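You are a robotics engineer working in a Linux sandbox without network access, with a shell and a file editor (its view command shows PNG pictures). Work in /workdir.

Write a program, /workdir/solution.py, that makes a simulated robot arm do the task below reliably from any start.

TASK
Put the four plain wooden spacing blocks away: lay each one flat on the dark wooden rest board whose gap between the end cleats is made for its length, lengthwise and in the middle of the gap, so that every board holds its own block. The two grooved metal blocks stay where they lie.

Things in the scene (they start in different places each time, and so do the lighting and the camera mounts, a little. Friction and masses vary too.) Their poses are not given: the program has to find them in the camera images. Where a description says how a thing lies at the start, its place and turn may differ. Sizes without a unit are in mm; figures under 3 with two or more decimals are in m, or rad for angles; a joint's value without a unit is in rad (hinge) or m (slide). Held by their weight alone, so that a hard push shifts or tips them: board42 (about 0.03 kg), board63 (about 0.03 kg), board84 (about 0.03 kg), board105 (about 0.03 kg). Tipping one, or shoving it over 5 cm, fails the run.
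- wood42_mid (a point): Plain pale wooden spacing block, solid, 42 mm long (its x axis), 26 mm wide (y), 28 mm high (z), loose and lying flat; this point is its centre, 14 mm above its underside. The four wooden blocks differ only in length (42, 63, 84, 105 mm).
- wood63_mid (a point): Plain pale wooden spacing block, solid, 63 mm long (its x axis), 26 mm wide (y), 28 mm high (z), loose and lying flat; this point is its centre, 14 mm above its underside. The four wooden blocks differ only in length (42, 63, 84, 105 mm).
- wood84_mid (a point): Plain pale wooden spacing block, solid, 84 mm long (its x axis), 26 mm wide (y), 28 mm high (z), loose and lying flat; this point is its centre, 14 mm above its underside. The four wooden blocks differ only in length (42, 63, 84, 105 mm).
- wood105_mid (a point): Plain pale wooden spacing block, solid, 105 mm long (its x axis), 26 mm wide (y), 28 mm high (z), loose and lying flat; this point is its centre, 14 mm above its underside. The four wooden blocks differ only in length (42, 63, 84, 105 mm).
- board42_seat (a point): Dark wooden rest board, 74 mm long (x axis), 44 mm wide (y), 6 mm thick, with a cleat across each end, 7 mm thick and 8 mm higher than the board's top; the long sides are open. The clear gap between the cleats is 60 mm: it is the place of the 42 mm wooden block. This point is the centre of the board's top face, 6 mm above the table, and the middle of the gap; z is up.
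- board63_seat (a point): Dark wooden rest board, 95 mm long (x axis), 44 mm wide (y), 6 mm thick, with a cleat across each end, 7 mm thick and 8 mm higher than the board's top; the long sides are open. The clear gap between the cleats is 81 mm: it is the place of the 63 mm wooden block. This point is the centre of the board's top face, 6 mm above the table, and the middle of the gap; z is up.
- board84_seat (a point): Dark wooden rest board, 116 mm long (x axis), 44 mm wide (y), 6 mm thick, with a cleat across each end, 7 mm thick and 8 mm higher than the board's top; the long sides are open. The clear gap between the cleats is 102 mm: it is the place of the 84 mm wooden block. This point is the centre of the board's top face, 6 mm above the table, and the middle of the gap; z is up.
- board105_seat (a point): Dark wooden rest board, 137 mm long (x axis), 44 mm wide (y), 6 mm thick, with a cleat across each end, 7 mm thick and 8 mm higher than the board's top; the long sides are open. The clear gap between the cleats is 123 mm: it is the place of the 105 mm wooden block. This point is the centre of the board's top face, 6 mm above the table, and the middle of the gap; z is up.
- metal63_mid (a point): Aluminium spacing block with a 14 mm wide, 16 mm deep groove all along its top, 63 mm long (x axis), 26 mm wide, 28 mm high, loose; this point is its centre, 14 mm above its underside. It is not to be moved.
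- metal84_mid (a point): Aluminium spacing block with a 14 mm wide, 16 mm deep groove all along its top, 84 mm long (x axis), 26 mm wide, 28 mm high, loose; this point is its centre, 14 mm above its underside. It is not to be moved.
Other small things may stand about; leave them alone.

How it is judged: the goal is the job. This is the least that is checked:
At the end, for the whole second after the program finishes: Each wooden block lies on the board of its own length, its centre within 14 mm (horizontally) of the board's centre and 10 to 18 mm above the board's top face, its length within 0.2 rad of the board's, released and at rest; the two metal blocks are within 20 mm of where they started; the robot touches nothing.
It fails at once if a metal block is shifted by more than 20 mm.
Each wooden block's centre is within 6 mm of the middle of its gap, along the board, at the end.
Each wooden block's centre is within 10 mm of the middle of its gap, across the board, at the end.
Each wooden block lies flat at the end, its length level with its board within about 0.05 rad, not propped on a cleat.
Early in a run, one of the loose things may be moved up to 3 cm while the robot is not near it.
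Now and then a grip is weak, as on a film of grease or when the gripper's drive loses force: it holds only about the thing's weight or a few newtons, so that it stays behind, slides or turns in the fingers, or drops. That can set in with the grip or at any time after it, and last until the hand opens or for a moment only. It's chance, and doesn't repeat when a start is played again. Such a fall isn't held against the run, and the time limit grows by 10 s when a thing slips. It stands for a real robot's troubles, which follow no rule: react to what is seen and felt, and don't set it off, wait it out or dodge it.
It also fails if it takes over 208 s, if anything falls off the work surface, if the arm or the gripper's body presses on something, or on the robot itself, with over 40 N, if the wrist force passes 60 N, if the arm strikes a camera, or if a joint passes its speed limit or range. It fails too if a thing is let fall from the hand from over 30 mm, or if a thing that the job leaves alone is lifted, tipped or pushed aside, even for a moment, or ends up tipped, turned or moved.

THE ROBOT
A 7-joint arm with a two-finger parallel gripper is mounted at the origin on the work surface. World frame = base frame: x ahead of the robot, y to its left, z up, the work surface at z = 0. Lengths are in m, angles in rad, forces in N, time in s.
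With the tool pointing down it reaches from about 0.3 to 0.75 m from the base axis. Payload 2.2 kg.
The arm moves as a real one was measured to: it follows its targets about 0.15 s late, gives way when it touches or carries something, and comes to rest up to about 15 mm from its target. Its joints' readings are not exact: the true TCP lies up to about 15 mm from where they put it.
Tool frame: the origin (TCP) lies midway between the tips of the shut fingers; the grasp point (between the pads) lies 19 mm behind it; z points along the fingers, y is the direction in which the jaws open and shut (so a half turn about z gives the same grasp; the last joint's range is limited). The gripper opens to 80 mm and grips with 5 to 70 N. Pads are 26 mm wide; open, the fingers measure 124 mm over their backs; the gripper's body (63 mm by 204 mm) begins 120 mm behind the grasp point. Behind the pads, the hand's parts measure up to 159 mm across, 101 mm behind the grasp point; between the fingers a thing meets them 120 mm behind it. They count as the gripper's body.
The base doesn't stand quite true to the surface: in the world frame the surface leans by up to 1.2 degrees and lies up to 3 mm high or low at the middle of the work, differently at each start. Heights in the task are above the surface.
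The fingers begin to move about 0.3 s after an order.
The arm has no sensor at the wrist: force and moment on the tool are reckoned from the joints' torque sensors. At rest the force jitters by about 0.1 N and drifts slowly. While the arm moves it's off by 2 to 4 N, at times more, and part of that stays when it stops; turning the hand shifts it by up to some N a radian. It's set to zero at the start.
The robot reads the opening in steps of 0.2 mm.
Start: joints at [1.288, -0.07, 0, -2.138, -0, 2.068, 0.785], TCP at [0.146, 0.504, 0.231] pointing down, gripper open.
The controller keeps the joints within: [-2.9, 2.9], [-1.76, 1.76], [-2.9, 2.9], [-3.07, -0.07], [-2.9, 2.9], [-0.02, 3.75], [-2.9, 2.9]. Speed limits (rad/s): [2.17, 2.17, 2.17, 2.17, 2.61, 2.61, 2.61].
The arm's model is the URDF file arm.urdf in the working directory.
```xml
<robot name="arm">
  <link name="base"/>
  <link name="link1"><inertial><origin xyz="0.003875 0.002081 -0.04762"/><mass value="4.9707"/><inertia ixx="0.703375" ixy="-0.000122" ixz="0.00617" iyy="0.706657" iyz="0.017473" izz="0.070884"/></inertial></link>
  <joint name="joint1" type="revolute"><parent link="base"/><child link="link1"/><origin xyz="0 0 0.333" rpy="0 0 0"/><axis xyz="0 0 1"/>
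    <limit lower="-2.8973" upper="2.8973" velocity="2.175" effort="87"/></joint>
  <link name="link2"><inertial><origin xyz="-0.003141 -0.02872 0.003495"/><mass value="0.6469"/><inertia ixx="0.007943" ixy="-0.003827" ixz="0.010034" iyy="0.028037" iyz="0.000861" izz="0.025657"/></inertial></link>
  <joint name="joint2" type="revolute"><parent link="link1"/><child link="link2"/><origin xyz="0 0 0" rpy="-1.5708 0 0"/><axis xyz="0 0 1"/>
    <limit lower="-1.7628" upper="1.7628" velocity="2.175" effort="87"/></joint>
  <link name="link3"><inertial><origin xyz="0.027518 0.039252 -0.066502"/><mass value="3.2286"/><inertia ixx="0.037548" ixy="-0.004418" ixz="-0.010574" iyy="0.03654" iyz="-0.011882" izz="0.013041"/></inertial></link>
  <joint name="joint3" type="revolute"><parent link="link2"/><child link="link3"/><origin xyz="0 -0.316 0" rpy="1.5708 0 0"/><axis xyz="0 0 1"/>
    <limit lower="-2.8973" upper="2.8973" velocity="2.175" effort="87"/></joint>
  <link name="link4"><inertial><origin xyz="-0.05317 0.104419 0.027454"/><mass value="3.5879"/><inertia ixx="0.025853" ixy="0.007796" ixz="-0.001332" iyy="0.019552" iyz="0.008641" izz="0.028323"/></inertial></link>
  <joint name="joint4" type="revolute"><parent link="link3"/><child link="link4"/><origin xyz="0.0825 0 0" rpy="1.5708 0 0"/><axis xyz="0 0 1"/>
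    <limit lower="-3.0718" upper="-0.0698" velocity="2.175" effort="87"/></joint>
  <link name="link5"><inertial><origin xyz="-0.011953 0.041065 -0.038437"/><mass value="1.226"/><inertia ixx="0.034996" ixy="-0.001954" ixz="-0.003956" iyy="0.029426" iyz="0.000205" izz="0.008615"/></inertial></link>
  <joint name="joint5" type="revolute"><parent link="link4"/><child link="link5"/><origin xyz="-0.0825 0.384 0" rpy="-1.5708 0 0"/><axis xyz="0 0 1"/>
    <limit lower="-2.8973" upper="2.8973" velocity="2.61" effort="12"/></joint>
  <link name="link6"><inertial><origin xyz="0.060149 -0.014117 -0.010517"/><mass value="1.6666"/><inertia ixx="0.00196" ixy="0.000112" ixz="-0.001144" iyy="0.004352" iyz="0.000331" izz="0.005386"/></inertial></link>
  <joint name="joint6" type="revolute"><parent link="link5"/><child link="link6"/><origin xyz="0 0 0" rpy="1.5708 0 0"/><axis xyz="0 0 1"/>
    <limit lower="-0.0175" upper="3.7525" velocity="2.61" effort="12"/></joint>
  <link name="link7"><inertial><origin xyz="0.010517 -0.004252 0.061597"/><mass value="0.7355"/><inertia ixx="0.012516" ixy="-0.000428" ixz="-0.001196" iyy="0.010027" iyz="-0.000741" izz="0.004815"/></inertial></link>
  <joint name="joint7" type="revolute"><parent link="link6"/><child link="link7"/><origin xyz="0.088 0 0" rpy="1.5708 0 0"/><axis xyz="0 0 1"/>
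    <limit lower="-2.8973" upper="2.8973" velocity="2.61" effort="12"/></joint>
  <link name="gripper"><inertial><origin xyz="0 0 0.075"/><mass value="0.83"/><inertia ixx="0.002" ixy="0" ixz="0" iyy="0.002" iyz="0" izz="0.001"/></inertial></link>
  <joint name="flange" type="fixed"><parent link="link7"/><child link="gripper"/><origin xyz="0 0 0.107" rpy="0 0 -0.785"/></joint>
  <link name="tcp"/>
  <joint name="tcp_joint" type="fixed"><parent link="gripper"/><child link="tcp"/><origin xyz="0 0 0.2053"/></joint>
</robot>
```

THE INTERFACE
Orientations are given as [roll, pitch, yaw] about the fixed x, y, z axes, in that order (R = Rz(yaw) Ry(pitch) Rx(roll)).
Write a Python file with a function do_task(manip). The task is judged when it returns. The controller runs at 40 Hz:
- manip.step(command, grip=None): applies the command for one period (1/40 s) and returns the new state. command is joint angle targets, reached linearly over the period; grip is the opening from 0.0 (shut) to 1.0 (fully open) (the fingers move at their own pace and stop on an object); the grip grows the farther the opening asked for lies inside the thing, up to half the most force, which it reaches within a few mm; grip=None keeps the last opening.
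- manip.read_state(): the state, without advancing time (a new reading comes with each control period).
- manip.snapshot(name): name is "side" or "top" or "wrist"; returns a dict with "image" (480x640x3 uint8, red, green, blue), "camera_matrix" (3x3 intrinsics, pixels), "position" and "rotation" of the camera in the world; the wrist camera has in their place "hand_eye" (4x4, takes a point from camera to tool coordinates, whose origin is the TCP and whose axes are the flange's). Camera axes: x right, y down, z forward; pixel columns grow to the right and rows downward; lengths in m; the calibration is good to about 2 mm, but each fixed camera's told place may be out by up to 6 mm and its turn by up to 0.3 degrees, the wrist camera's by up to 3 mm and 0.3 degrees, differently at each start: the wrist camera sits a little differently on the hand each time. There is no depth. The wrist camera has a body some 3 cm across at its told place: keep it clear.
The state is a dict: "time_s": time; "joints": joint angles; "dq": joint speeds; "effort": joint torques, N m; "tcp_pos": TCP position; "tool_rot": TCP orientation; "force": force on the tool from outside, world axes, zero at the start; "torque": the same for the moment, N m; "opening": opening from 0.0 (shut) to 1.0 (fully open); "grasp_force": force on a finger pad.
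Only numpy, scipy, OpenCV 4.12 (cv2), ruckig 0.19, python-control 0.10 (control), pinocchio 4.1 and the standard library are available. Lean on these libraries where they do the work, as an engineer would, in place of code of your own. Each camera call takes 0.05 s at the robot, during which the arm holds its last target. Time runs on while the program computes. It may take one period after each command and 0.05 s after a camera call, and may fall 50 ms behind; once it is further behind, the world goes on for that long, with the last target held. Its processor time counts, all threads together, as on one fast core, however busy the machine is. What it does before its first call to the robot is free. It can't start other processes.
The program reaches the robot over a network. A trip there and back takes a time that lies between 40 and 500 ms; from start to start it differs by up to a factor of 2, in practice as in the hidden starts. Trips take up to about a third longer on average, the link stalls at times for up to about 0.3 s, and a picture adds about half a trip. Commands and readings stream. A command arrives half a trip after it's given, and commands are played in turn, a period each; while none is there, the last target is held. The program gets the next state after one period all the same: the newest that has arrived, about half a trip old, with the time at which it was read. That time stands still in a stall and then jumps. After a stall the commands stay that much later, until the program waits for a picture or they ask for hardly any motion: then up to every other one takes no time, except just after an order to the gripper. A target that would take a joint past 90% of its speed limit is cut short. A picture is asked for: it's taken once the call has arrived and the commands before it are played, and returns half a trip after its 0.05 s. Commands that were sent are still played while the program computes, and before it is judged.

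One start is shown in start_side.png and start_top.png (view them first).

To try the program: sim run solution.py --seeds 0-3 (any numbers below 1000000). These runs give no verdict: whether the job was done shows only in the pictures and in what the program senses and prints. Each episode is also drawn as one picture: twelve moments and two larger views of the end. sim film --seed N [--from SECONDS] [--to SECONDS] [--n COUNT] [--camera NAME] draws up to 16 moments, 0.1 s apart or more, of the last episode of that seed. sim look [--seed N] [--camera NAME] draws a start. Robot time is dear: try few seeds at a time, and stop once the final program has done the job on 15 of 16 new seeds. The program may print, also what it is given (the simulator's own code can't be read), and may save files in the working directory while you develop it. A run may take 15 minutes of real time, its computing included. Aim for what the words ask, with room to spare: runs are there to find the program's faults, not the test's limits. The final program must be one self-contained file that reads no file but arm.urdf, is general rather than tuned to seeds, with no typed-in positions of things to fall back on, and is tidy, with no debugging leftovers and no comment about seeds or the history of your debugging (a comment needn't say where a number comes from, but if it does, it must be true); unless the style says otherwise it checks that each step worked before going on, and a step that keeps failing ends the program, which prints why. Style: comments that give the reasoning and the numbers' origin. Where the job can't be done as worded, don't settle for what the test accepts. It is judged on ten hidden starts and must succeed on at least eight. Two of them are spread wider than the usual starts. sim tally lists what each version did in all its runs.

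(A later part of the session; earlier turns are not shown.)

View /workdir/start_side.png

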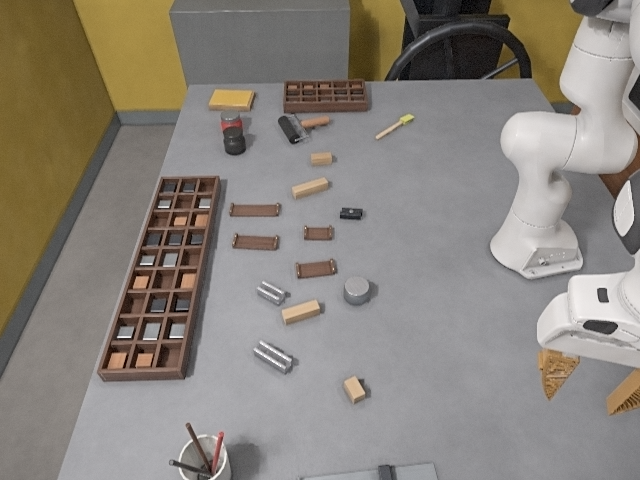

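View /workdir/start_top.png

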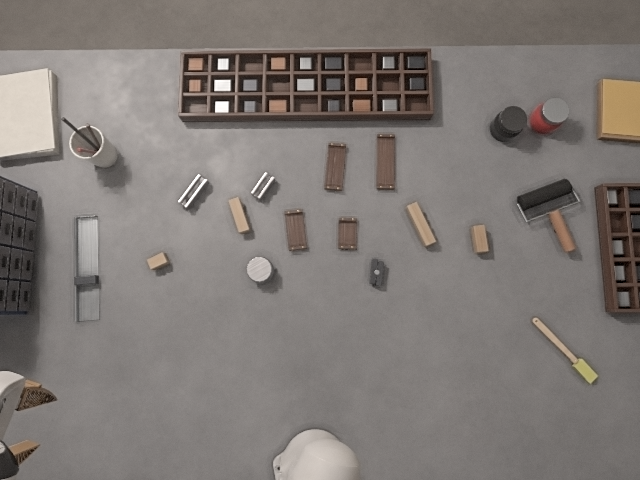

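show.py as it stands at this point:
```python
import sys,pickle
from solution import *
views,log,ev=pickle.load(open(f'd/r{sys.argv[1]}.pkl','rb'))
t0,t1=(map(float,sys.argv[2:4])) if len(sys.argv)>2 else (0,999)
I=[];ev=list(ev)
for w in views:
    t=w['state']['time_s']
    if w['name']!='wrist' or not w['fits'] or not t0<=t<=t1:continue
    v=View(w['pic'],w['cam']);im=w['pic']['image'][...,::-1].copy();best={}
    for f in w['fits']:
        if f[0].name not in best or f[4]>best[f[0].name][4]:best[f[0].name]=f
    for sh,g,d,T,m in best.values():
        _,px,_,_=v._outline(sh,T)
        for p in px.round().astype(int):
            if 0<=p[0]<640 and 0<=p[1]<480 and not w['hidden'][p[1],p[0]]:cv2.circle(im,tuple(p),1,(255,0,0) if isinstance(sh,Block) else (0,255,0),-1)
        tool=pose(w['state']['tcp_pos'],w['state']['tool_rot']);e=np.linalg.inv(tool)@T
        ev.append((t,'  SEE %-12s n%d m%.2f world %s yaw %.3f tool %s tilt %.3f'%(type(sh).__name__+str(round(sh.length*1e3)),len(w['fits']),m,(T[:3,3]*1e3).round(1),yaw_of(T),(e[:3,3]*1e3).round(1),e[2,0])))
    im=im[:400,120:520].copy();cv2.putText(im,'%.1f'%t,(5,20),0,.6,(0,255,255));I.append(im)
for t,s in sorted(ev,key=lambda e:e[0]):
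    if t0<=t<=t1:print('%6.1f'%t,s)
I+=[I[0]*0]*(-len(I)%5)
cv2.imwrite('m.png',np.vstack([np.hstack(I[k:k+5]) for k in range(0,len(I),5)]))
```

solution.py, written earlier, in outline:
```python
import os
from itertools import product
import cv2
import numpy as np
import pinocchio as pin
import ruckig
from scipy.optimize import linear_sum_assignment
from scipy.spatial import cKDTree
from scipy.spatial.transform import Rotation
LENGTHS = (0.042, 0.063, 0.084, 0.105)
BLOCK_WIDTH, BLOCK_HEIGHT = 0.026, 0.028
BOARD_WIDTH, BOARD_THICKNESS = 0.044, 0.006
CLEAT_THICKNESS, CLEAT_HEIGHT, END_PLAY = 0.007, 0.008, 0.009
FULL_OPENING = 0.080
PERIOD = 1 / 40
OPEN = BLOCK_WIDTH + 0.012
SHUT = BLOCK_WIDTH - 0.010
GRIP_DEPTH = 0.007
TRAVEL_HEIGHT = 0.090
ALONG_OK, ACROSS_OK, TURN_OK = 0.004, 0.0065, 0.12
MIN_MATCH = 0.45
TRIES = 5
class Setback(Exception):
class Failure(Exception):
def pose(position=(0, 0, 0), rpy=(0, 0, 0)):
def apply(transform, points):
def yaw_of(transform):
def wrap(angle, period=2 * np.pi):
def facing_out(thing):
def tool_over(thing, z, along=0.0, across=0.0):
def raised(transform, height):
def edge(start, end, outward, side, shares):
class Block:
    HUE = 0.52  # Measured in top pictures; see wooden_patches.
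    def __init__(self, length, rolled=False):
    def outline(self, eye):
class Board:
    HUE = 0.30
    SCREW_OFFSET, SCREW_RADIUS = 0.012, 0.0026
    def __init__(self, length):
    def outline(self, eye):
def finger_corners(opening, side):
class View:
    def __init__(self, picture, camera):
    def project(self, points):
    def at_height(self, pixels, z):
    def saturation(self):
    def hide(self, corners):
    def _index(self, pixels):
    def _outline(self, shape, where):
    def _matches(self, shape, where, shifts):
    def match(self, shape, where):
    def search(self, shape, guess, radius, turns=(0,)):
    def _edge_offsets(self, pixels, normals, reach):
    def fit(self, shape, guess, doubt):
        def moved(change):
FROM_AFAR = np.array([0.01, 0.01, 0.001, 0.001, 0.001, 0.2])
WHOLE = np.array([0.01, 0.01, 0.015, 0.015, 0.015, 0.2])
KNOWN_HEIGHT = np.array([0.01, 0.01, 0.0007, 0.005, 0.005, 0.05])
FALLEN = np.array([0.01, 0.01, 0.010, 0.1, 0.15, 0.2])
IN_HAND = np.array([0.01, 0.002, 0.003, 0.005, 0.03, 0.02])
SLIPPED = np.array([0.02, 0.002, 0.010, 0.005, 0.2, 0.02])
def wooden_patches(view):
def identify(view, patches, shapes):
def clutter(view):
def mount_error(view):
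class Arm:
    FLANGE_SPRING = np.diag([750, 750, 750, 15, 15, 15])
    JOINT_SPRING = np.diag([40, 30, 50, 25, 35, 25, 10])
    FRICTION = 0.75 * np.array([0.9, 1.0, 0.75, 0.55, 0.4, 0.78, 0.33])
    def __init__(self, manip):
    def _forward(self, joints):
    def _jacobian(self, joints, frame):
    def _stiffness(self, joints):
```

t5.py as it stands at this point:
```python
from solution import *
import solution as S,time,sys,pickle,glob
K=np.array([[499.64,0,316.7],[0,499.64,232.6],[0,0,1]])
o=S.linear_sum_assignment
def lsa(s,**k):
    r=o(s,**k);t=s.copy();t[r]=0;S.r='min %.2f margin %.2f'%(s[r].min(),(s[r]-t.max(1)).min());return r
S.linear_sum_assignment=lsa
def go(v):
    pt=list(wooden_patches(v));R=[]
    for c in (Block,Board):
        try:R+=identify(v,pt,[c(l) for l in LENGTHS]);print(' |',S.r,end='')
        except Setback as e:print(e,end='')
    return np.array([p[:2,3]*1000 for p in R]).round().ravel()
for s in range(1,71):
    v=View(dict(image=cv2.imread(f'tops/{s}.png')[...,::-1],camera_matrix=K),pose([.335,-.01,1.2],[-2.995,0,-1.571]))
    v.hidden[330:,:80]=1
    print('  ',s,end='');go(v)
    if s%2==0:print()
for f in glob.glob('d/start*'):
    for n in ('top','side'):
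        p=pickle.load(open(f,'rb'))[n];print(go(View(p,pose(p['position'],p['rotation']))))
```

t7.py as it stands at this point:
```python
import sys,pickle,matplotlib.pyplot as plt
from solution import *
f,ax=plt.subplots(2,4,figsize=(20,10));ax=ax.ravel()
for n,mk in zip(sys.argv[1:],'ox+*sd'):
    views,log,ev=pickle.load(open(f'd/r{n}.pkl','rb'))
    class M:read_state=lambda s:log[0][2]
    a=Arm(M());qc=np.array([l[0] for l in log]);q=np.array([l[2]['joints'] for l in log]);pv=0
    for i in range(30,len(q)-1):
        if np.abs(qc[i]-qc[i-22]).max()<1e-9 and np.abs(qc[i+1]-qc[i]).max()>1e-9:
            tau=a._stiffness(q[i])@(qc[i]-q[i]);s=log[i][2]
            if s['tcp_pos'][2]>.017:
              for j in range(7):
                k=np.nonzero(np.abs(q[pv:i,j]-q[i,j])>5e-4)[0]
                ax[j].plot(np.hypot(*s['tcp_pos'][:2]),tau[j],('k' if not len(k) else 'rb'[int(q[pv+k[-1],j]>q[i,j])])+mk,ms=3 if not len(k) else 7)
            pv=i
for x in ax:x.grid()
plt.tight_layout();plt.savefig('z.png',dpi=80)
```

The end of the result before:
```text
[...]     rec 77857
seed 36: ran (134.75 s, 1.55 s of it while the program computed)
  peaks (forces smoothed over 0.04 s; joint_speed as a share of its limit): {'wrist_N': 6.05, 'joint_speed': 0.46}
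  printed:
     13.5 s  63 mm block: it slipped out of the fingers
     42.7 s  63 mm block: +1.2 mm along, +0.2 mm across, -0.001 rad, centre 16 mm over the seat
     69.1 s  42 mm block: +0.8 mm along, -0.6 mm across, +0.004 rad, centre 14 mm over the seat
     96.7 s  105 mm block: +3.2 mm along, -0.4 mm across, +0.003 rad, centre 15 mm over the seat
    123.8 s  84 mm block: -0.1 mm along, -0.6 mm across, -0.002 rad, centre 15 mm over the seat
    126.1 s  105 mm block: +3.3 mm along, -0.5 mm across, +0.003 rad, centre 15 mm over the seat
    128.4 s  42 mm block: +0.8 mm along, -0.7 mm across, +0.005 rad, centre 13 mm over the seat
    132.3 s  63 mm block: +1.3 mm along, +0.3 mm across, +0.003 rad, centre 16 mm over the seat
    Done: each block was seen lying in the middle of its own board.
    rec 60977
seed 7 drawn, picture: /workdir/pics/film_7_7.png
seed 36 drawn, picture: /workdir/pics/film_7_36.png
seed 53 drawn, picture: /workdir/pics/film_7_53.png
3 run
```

```bash
cd /workdir; python3 t7.py 68343 99120 77857 60977; python3 show.py 60977 70 97; python3 show.py 77857 79 103;  python3 show.py 99120 28 120
```

View /workdir/m.png

View /workdir/z.png

```text
  71.2   SEE Block105     n1 m0.96 world [566.   69.2  15.2] yaw 0.071 tool [ 53.  -16.2  75.1] tilt 0.012
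  73.8   SEE Block105     n1 m0.91 world [565.6  68.3  14.4] yaw 0.070 tool [ 0.5  3.6 23.9] tilt 0.002
  74.8 settle   0.7s err [3.9 0.2 0.1] rot [ 1.  9. -1.] Fz -0.3 open 38.0 gf 0 None
  75.8 settle   0.7s err [ 1.1  0.5 -0.8] rot [ 0. -0. -2.] Fz -0.0 open 38.0 gf 0 None
  75.8 trim     2.0s err [ 1.1  0.5 -0.8] rot [ 0. -0. -2.] Fz -0.0 open 38.0 gf 0 None
  77.9 settle   0.7s err [-4.4  1.3  3.4] rot [ -2. -10.  -2.] Fz -1.3 open 38.0 gf 0 None
  77.9 lower    2.1s err [-4.4  1.3  3.4] rot [ -2. -10.  -2.] Fz -1.3 open 38.0 gf 0 True
  78.8 set_jaws 1.0s err [-4.4  1.3  3.4] rot [-2. -9. -2.] Fz -1.0 open 23.4 gf 35 None
  82.2   SEE Block105     n2 m0.90 world [ 556.  -124.4   94.3] yaw -0.014 tool [ 2.8  0.  -1.1] tilt 0.010
  82.2   SEE Board137     n2 m0.76 world [ 628.2 -183.8    9. ] yaw 0.007 tool [76.3 57.4 84.5] tilt -0.002
  85.1   SEE Block105     n2 m0.87 world [ 620.7 -186.7   42.6] yaw 0.005 tool [ 1.2 -0.2  1.3] tilt 0.019
  85.1   SEE Board137     n2 m0.71 world [ 624.7 -185.8    8.5] yaw 0.010 tool [ 5.6 -1.5 35.4] tilt -0.009
  86.2 settle   0.7s err [1.2 1.9 1.4] rot [-13.  -2.  -5.] Fz -0.1 open 23.3 gf 35 None
  87.2 settle   0.7s err [ 0.3 -0.   0.2] rot [-0. -1. -1.] Fz -1.5 open 23.3 gf 35 None
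  87.2 trim     2.0s err [ 0.3 -0.   0.2] rot [-0. -1. -1.] Fz -1.5 open 23.3 gf 35 None
  88.9 settle   0.7s err [-1.7 -1.4  1.2] rot [ 3. -2. -0.] Fz -0.7 open 23.3 gf 35 None
  88.9 lower    1.7s err [-1.7 -1.4  1.2] rot [ 3. -2. -0.] Fz -0.7 open 23.3 gf 35 True
  89.9 settle   0.7s err [-1.  -0.8  0.6] rot [2. 1. 0.] Fz 0.3 open 23.3 gf 35 None
  89.9 trim     1.0s err [-1.  -0.8  0.6] rot [2. 1. 0.] Fz 0.3 open 23.3 gf 35 None
  91.3 settle   0.7s err [ 0.3 -0.3  2.8] rot [1. 2. 0.] Fz 1.6 open 23.3 gf 35 None
  92.4 settle   0.7s err [ 0.8 -0.1  5.3] rot [1. 4. 0.] Fz 4.5 open 23.3 gf 35 None
  93.9 set_jaws 1.1s err [ 1.8 -0.1  2.7] rot [0. 6. 0.] Fz -1.1 open 38.0 gf 0 None
  96.7   SEE Block105     n2 m0.80 world [ 629.6 -185.5   22.5] yaw 0.013 tool [66.6  0.8 68.9] tilt 0.007
  96.7   SEE Board137     n2 m0.74 world [ 626.3 -185.2    7.7] yaw 0.010 tool [63.4  0.6 83.6] tilt 0.004
  80.6   SEE Block42      n1 m0.96 world [ 487.4 -345.    19.1] yaw -0.459 tool [67.2 -0.  74.3] tilt -0.003
  83.0   SEE Block42      n1 m0.93 world [ 485.9 -345.2   18.2] yaw -0.461 tool [-1.4  1.1 24.2] tilt 0.001
  83.9 settle   0.5s err [2.6 0.7 0.4] rot [-3.  5. -1.] Fz 1.4 open 38.0 gf 0 None
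  84.7 settle   0.5s err [1.7 0.6 0.1] rot [-2.  3. -1.] Fz 1.6 open 38.0 gf 0 None
  84.7 trim     1.7s err [1.7 0.6 0.1] rot [-2.  3. -1.] Fz 1.6 open 38.0 gf 0 None
  86.7 settle   0.5s err [-4.2 -0.4  2.6] rot [ -0. -10.  -1.] Fz 2.8 open 38.0 gf 0 None
  86.7 lower    2.0s err [-4.2 -0.4  2.6] rot [ -0. -10.  -1.] Fz 2.8 open 38.0 gf 0 True
  87.5 set_jaws 0.8s err [-4.1 -0.3  2.6] rot [ -0. -10.  -1.] Fz 3.8 open 23.4 gf 35 None
  92.6   SEE Block42      n2 m0.72 world [389.8  16.4  96.3] yaw -0.185 tool [ 2.6 -0.  -1.5] tilt 0.000
  92.6   SEE Board74      n2 m0.75 world [474.7  67.8   6.5] yaw -0.150 tool [ 77.2 -66.2  87.8] tilt -0.004
  95.3   SEE Block42      n2 m0.68 world [470.4  66.1  42.3] yaw -0.140 tool [ 2.8 -0.  -1.8] tilt -0.001
  95.3   SEE Board74      n2 m0.63 world [475.2  66.2   6.3] yaw -0.152 tool [ 7.8 -1.  34.2] tilt -0.008
  96.1 settle   0.5s err [ 0.2 -0.5  3. ] rot [-1.  0. -2.] Fz 1.1 open 23.4 gf 35 None
  96.1 trim     0.8s err [ 0.2 -0.5  3. ] rot [-1.  0. -2.] Fz 1.1 open 23.4 gf 35 None
  97.7 settle   0.5s err [ 0.5  1.  -0.3] rot [-1. -1.  1.] Fz 2.4 open 23.4 gf 35 None
  97.7 lower    1.6s err [ 0.5  1.  -0.3] rot [-1. -1.  1.] Fz 2.4 open 23.4 gf 35 True
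  97.7 trim     0.0s err [ 0.5  1.  -0.3] rot [-1. -1.  1.] Fz 2.4 open 23.4 gf 35 None
  98.9 settle   0.5s err [0.7 0.9 3.4] rot [-1.  1.  1.] Fz 6.1 open 23.4 gf 35 None
 100.4 set_jaws 1.1s err [0.2 1.  1.7] rot [-1.  1.  1.] Fz 2.2 open 38.0 gf 0 None
 102.9   SEE Block42      n2 m0.94 world [479.1  65.8  23. ] yaw -0.156 tool [68.4 -0.3 69.6] tilt 0.000
 102.9   SEE Board74      n2 m0.83 world [476.9  67.2   8.2] yaw -0.151 tool [66.  -1.4 84.5] tilt 0.001
  28.1   SEE Block84      n2 m0.92 world [621.9 222.   30.3] yaw 0.170 tool [65.4 -2.6 65.3] tilt 0.004
  28.1   SEE Board116     n2 m0.79 world [621.6 222.4  15.3] yaw 0.176 tool [65.1 -3.1 80.3] tilt 0.002
  30.4   SEE Block63      n1 m0.97 world [644.5 -95.2  19.3] yaw -0.492 tool [67.6 -2.9 75.8] tilt 0.000
  32.9   SEE Block63      n1 m0.86 world [642.4 -96.8  18.5] yaw -0.488 tool [-2.9 -1.5 24.1] tilt 0.005
  33.8 settle   0.5s err [ 3.8  0.9 -0.4] rot [-10.   9.  -4.] Fz -0.1 open 38.0 gf 0 None
  34.7 settle   0.5s err [ 2.3 -0.9 -0.6] rot [-1.  4. -2.] Fz -0.2 open 38.0 gf 0 None
  35.6 settle   0.6s err [-0.1 -0.1  0.2] rot [ 0. -0.  0.] Fz 0.6 open 38.0 gf 0 None
  35.6 trim     2.7s err [-0.1 -0.1  0.2] rot [ 0. -0.  0.] Fz 0.6 open 38.0 gf 0 None
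  37.7 settle   0.6s err [-5.7  0.8  3.3] rot [  0. -10.  -0.] Fz 1.6 open 38.0 gf 0 None
  37.7 lower    2.0s err [-5.7  0.8  3.3] rot [  0. -10.  -0.] Fz 1.6 open 38.0 gf 0 True
  38.5 set_jaws 0.9s err [-5.7  0.7  3.3] rot [  0. -10.  -0.] Fz 1.6 open 23.6 gf 35 None
  43.0   SEE Block63      n2 m0.94 world [402.8 -34.4  99. ] yaw -0.133 tool [ 4.9 -0.6 -2.3] tilt -0.014
  43.0   SEE Board95      n2 m0.81 world [478.6  13.4   7.9] yaw -0.098 tool [ 74.3 -58.   88.5] tilt -0.008
  45.6   SEE Block63      n2 m0.94 world [473.4  16.7  45.3] yaw -0.091 tool [ 5.1 -0.5 -2.8] tilt -0.018
  45.6   SEE Board95      n2 m0.77 world [479.8  12.5   8. ] yaw -0.101 tool [12.1  3.3 34.4] tilt -0.006
  46.8 settle   0.8s err [ 0.  -0.3  3.1] rot [8. 1. 5.] Fz -1.8 open 23.6 gf 35 None
  46.8 trim     1.1s err [ 0.  -0.3  3.1] rot [8. 1. 5.] Fz -1.8 open 23.6 gf 35 None
  48.4 settle   0.6s err [-0.1  0.4 -0.4] rot [ 2. -2.  3.] Fz -0.0 open 23.6 gf 35 None
  48.4 lower    1.6s err [-0.1  0.4 -0.4] rot [ 2. -2.  3.] Fz -0.0 open 23.6 gf 35 True
  48.4 trim     0.0s err [-0.1  0.4 -0.4] rot [ 2. -2.  3.] Fz -0.0 open 23.6 gf 35 None
  49.7 settle   0.6s err [0.4 0.1 5. ] rot [0. 0. 0.] Fz 4.6 open 23.6 gf 35 None
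  50.9 set_jaws 1.0s err [ 0.2 -0.1  1.9] rot [-0. -0. -0.] Fz 0.3 open 38.0 gf 0 None
  53.5   SEE Block63      n2 m0.86 world [481.7  12.3  26.9] yaw -0.090 tool [65.8 -0.9 67.7] tilt 0.001
  53.5   SEE Board95      n2 m0.80 world [481.2  13.1   9.5] yaw -0.103 tool [65.2 -1.8 85.1] tilt -0.002
  55.6   SEE Block42      n1 m0.98 world [ 508.1 -183.2   14.7] yaw -1.149 tool [66.6 -5.9 78. ] tilt 0.008
  58.1   SEE Block42      n1 m0.86 world [ 504.7 -183.3   14. ] yaw -1.150 tool [-3.2  1.5 24.2] tilt 0.005
  59.0 settle   0.6s err [ 3.8 -2.3  0.2] rot [-1.  7. -3.] Fz -1.0 open 38.0 gf 0 None
  60.0 settle   0.6s err [ 0.7  0.7 -0.1] rot [-4.  4. -4.] Fz 0.3 open 38.0 gf 0 None
  60.0 trim     1.9s err [ 0.7  0.7 -0.1] rot [-4.  4. -4.] Fz 0.3 open 38.0 gf 0 None
  62.0 settle   0.6s err [-4.1  2.3  3.1] rot [-5. -2. -3.] Fz 0.9 open 38.0 gf 0 None
  62.0 lower    2.0s err [-4.1  2.3  3.1] rot [-5. -2. -3.] Fz 0.9 open 38.0 gf 0 True
  63.2 set_jaws 1.2s err [-3.9  1.9  3.2] rot [-4. -1. -3.] Fz 1.6 open 25.8 gf 1 None
  66.5   SEE Block42      n12 m0.97 world [ 506.9 -187.9   15.8] yaw 1.995 tool [ 84.2   5.9 186.3] tilt -0.010
  69.1   SEE Block42      n12 m0.96 world [ 510.5 -184.    16.2] yaw 1.996 tool [66.3 -4.9 76.6] tilt 0.005
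  71.7   SEE Block42      n1 m0.74 world [ 507.8 -184.    15.5] yaw -1.147 tool [ 3.   0.4 26.9] tilt -0.008
  72.6 settle   0.6s err [-1.  -2.3  1.9] rot [ 3. -2. -2.] Fz 0.4 open 38.0 gf 0 None
  73.5 settle   0.6s err [-0.6 -0.6  1.2] rot [ 2. -3.  1.] Fz -0.2 open 38.0 gf 0 None
  73.5 trim     1.8s err [-0.6 -0.6  1.2] rot [ 2. -3.  1.] Fz -0.2 open 38.0 gf 0 None
  75.6 settle   0.6s err [-0.2  0.9 -0.4] rot [ 1. -3.  4.] Fz 1.7 open 38.0 gf 0 None
  75.6 lower    2.1s err [-0.2  0.9 -0.4] rot [ 1. -3.  4.] Fz 1.7 open 38.0 gf 0 True
  76.5 set_jaws 0.9s err [-0.2  0.9 -0.4] rot [ 2. -3.  4.] Fz 2.0 open 23.4 gf 35 None
  81.3   SEE Block42      n2 m0.70 world [ 361.6 -429.    88.5] yaw -0.120 tool [-2.1 -0.  -3.9] tilt 0.002
  81.3   SEE Board74      n2 m0.72 world [ 4.230e+02 -5.002e+02  4.000e-01] yaw -0.089 tool [66.9 62.3 85.4] tilt 0.010
  84.0   SEE Block42      n2 m0.71 world [ 422.  -500.9   33.5] yaw -0.090 tool [-1.9 -0.  -4.1] tilt 0.002
  84.0   SEE Board74      n2 m0.68 world [ 4.196e+02 -5.006e+02  3.000e-01] yaw -0.090 tool [-4.3 -0.3 29.2] tilt 0.001
  84.9 settle   0.6s err [0.8 3.7 0.1] rot [-10.   1.  -2.] Fz -0.5 open 23.4 gf 35 None
  85.8 settle   0.6s err [-0.2  2.1 -0.4] rot [-5. -2. -2.] Fz 2.4 open 23.4 gf 35 None
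  85.8 trim     1.8s err [-0.2  2.1 -0.4] rot [-5. -2. -2.] Fz 2.4 open 23.4 gf 35 None
  87.3 settle   0.6s err [-2.5 -3.6  3.1] rot [ 8. -7. -0.] Fz 0.1 open 23.4 gf 35 None
  87.3 lower    1.5s err [-2.5 -3.6  3.1] rot [ 8. -7. -0.] Fz 0.1 open 23.4 gf 35 True
  88.3 settle   0.7s err [-0.  -1.1  0.3] rot [ 0.  1. -0.] Fz 0.6 open 23.4 gf 35 None
  88.3 trim     1.0s err [-0.  -1.1  0.3] rot [ 0.  1. -0.] Fz 0.6 open 23.4 gf 35 None
  89.6 settle   0.6s err [ 0.  -0.4  4.1] rot [-0.  1.  0.] Fz 5.9 open 23.4 gf 35 None
  90.9 set_jaws 1.0s err [ 0.1 -0.3  2.1] rot [-0.  1.  0.] Fz 1.7 open 38.0 gf 0 None
  93.5   SEE Block42      n2 m0.82 world [ 419.7 -499.8   15.6] yaw -0.089 tool [61.6 -1.5 68.2] tilt 0.009
  93.5   SEE Board74      n2 m0.75 world [ 4.193e+02 -5.000e+02 -1.000e-01] yaw -0.085 tool [61.2 -1.1 83.9] tilt 0.007
  96.1   SEE Block105     n1 m0.97 world [ 485.7 -344.5   13.3] yaw -0.994 tool [71.9  1.8 72.1] tilt -0.010
  98.6   SEE Block105     n1 m0.92 world [ 482.9 -344.7   12.2] yaw -0.993 tool [-0.9  3.8 24.1] tilt -0.008
  99.5 settle   0.6s err [ 2.7 -3.9  0.4] rot [11. -0.  3.] Fz 0.8 open 38.0 gf 0 None
 100.6 settle   0.7s err [ 0.1 -0.9 -0.4] rot [ 1. -1. -7.] Fz -0.8 open 38.0 gf 0 None
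 100.6 trim     1.9s err [ 0.1 -0.9 -0.4] rot [ 1. -1. -7.] Fz -0.8 open 38.0 gf 0 None
 102.6 settle   0.6s err [-3.5  2.7  3.2] rot [-2. -4. -0.] Fz 3.6 open 38.0 gf 0 None
 102.6 lower    2.1s err [-3.5  2.7  3.2] rot [-2. -4. -0.] Fz 3.6 open 38.0 gf 0 True
 103.5 set_jaws 0.9s err [-3.5  2.7  3.2] rot [-2. -4. -0.] Fz 3.6 open 23.3 gf 35 None
 109.8   SEE Block105     n4 m0.95 world [493.4  67.6 100.5] yaw 0.028 tool [ 3.1 -0.2 -3.3] tilt -0.000
 109.8   SEE Board137     n4 m0.45 world [578.3 143.9  -8.7] yaw 0.072 tool [ 88.3 -75.6 106.3] tilt 0.014
 112.7   SEE Block105     n2 m0.94 world [570.4 139.9  28.7] yaw 0.064 tool [-0.9 -0.5 -0.9] tilt -0.019
 112.7   SEE Board137     n2 m0.19 world [582.7 134.4  -8.7] yaw 0.122 tool [11.1  5.4 36.4] tilt 0.001
 113.7 settle   0.6s err [ 0.5  2.  -1.4] rot [-8.  3.  4.] Fz -1.8 open 23.3 gf 35 None
 113.7 trim     1.0s err [ 0.5  2.  -1.4] rot [-8.  3.  4.] Fz -1.8 open 23.3 gf 35 None
 115.2 settle   0.6s err [ 0.6  1.6 12.4] rot [-6.  3. -1.] Fz 8.7 open 23.3 gf 35 None
 115.2 lower    1.5s err [ 0.6  1.6 12.4] rot [-6.  3. -1.] Fz 8.7 open 23.3 gf 35 False
 116.6 set_jaws 1.0s err [1.  1.5 2.3] rot [-6.  4. -1.] Fz -1.6 open 38.0 gf 0 None
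 119.2   SEE Block105     n4 m0.88 world [584.8 144.   28.6] yaw 0.075 tool [70.1  1.3 63.8] tilt 0.005
 119.2   SEE Board137     n4 m0.63 world [587.6 137.8  13.7] yaw 0.050 tool [72.4  7.6 78.8] tilt -0.001
```

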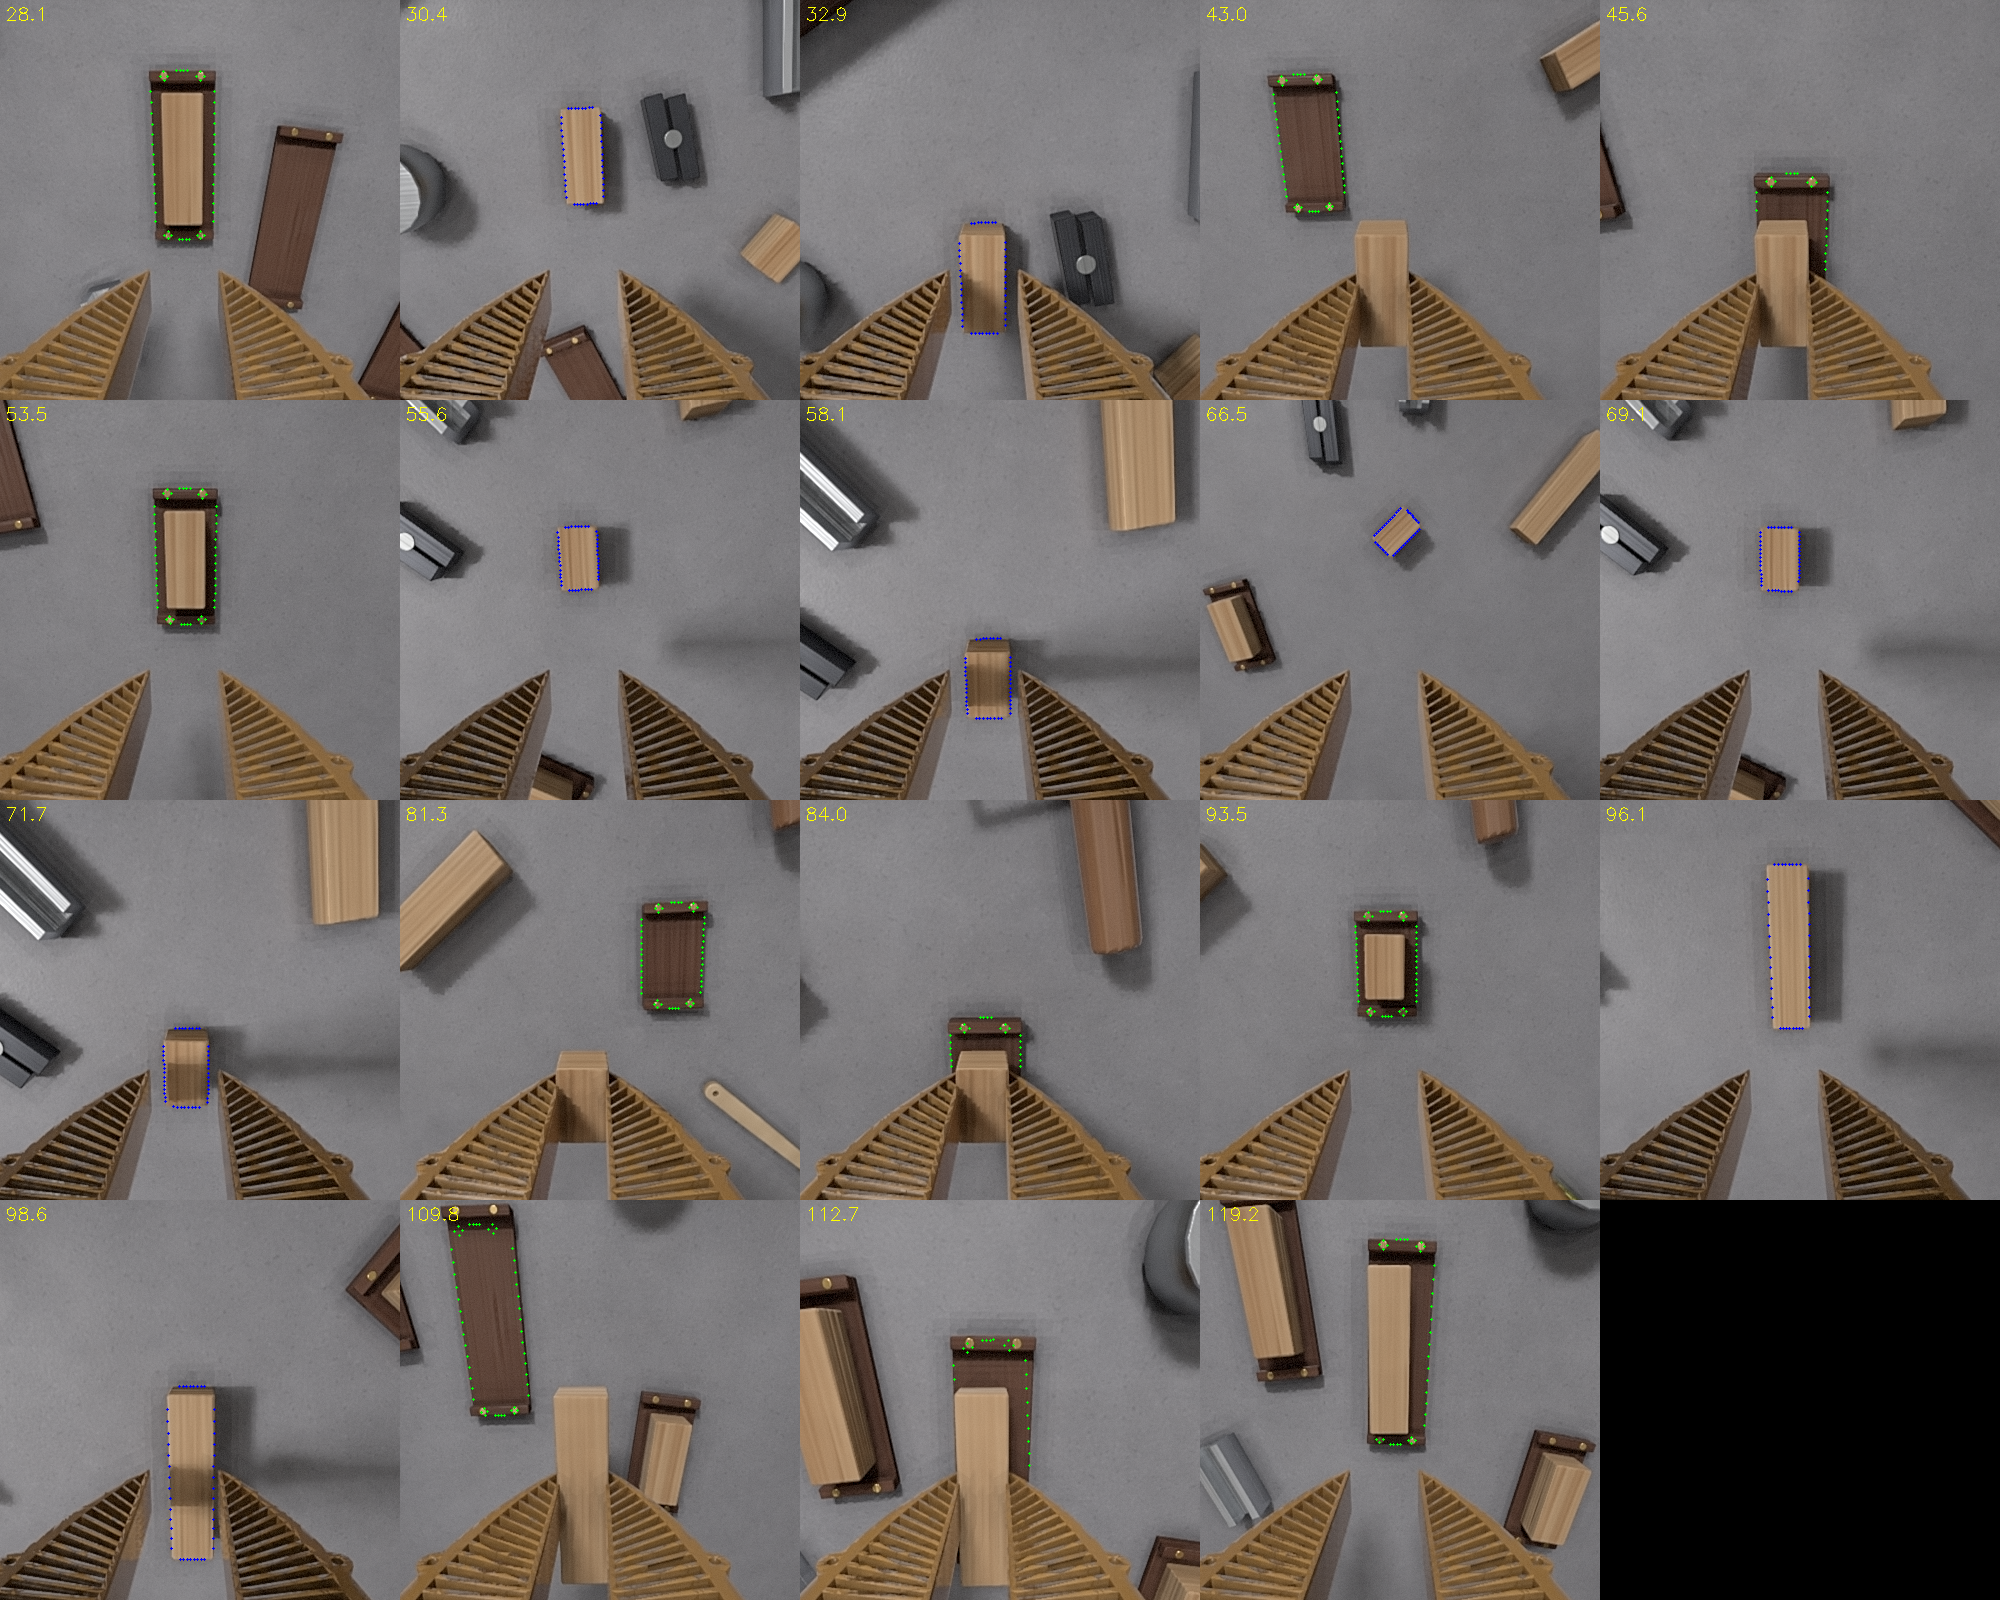

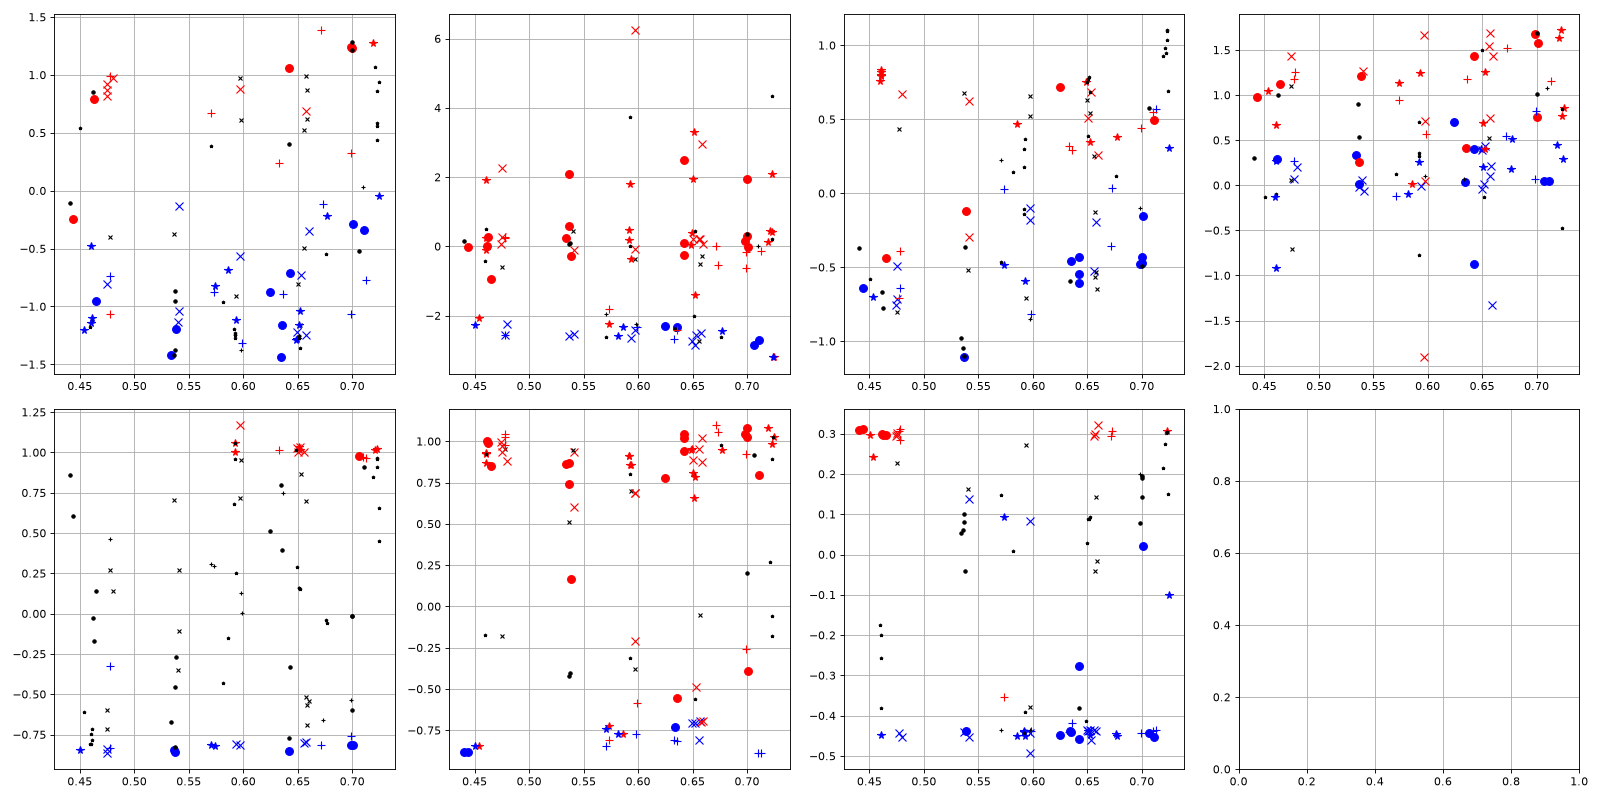

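```bash
cd /workdir; cat > t8.py <<'E'
from solution import *
import solution as S
K=np.array([[499.64,0,316.7],[0,499.64,232.6],[0,0,1]])
o=S.linear_sum_assignment
def lsa(s,**k):
    r=o(s,**k);t=s.copy();t[r]=0;S.r=(s[r].min(),(s[r]-t.max(1)).min());return r
S.linear_sum_assignment=lsa
V=[]
for s in (14,20,21,32,36,41,42,43,47,50,53,63,66,5,27,3,62,16):
    v=View(dict(image=cv2.imread(f'tops/{s}.png')[...,::-1],camera_matrix=K),pose([.335,-.01,1.2],[-2.995,0,-1.571]));v.hidden[330:,:80]=1;V.append((v,list(wooden_patches(v))))
for dx,dy,low in product((-.001,0,.001,.002,.003),(0,),(-.006,.0,.008)):
    class B(Board):
        def outline(s,eye):
            R=[]
            for g in(-1,1):
                y=g*(.022+dy);z=-.004 if g*eye[1]>.022 else 0
                R.append(edge((-s.gap/2,y,z),(s.gap/2,y,z),(0,g,0),g>0,np.linspace(.05,.95,14)))
                x=g*(s.length/2+dx);z=low if g*eye[0]>s.length/2 else .008
                R.append(edge((x,-y,z),(x,y,z),(g,0,0),2+(g>0),np.linspace(.2,.8,8)))
            return np.vstack(R)
    r=[]
    for v,p in V:
        try:identify(v,p,[B(l) for l in LENGTHS])
        except Setback:pass
        r.append(S.r)
    print(dx,dy,low,np.mean(r,0).round(2),np.min(r,0).round(2))
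import pickle
for n in (68343,99120,77857,60977):print([w['pic']['position'] for w in pickle.load(open(f'd/r{n}.pkl','rb'))[0] if w['name']=='top'])
E
python3 t8.py
```

```text
-0.001 0 -0.006 [0.54 0.12] [ 0.42 -0.14]
-0.001 0 0.0 [0.49 0.09] [ 0.37 -0.12]
-0.001 0 0.008 [0.44 0.06] [ 0.34 -0.12]
0 0 -0.006 [0.61 0.19] [0.44 0.03]
0 0 0.0 [0.59 0.18] [0.44 0.03]
0 0 0.008 [0.53 0.12] [ 0.4  -0.12]
0.001 0 -0.006 [0.71 0.26] [ 0.52 -0.01]
0.001 0 0.0 [0.68 0.24] [0.44 0.07]
0.001 0 0.008 [0.64 0.21] [0.48 0.06]
0.002 0 -0.006 [0.76 0.28] [0.58 0.11]
0.002 0 0.0 [0.74 0.28] [0.54 0.06]
0.002 0 0.008 [0.73 0.27] [0.46 0.05]
0.003 0 -0.006 [0.74 0.24] [0.57 0.09]
0.003 0 0.0 [0.76 0.26] [0.6  0.12]
0.003 0 0.008 [0.75 0.26] [0.56 0.08]
[array([ 0.3433443 , -0.01697083,  1.19862609])]
[array([ 0.30924949, -0.04687201,  1.17940545])]
[array([ 0.36990449, -0.01421505,  1.18756035])]
[array([ 0.36779589, -0.0017101 ,  1.19046495])]
```

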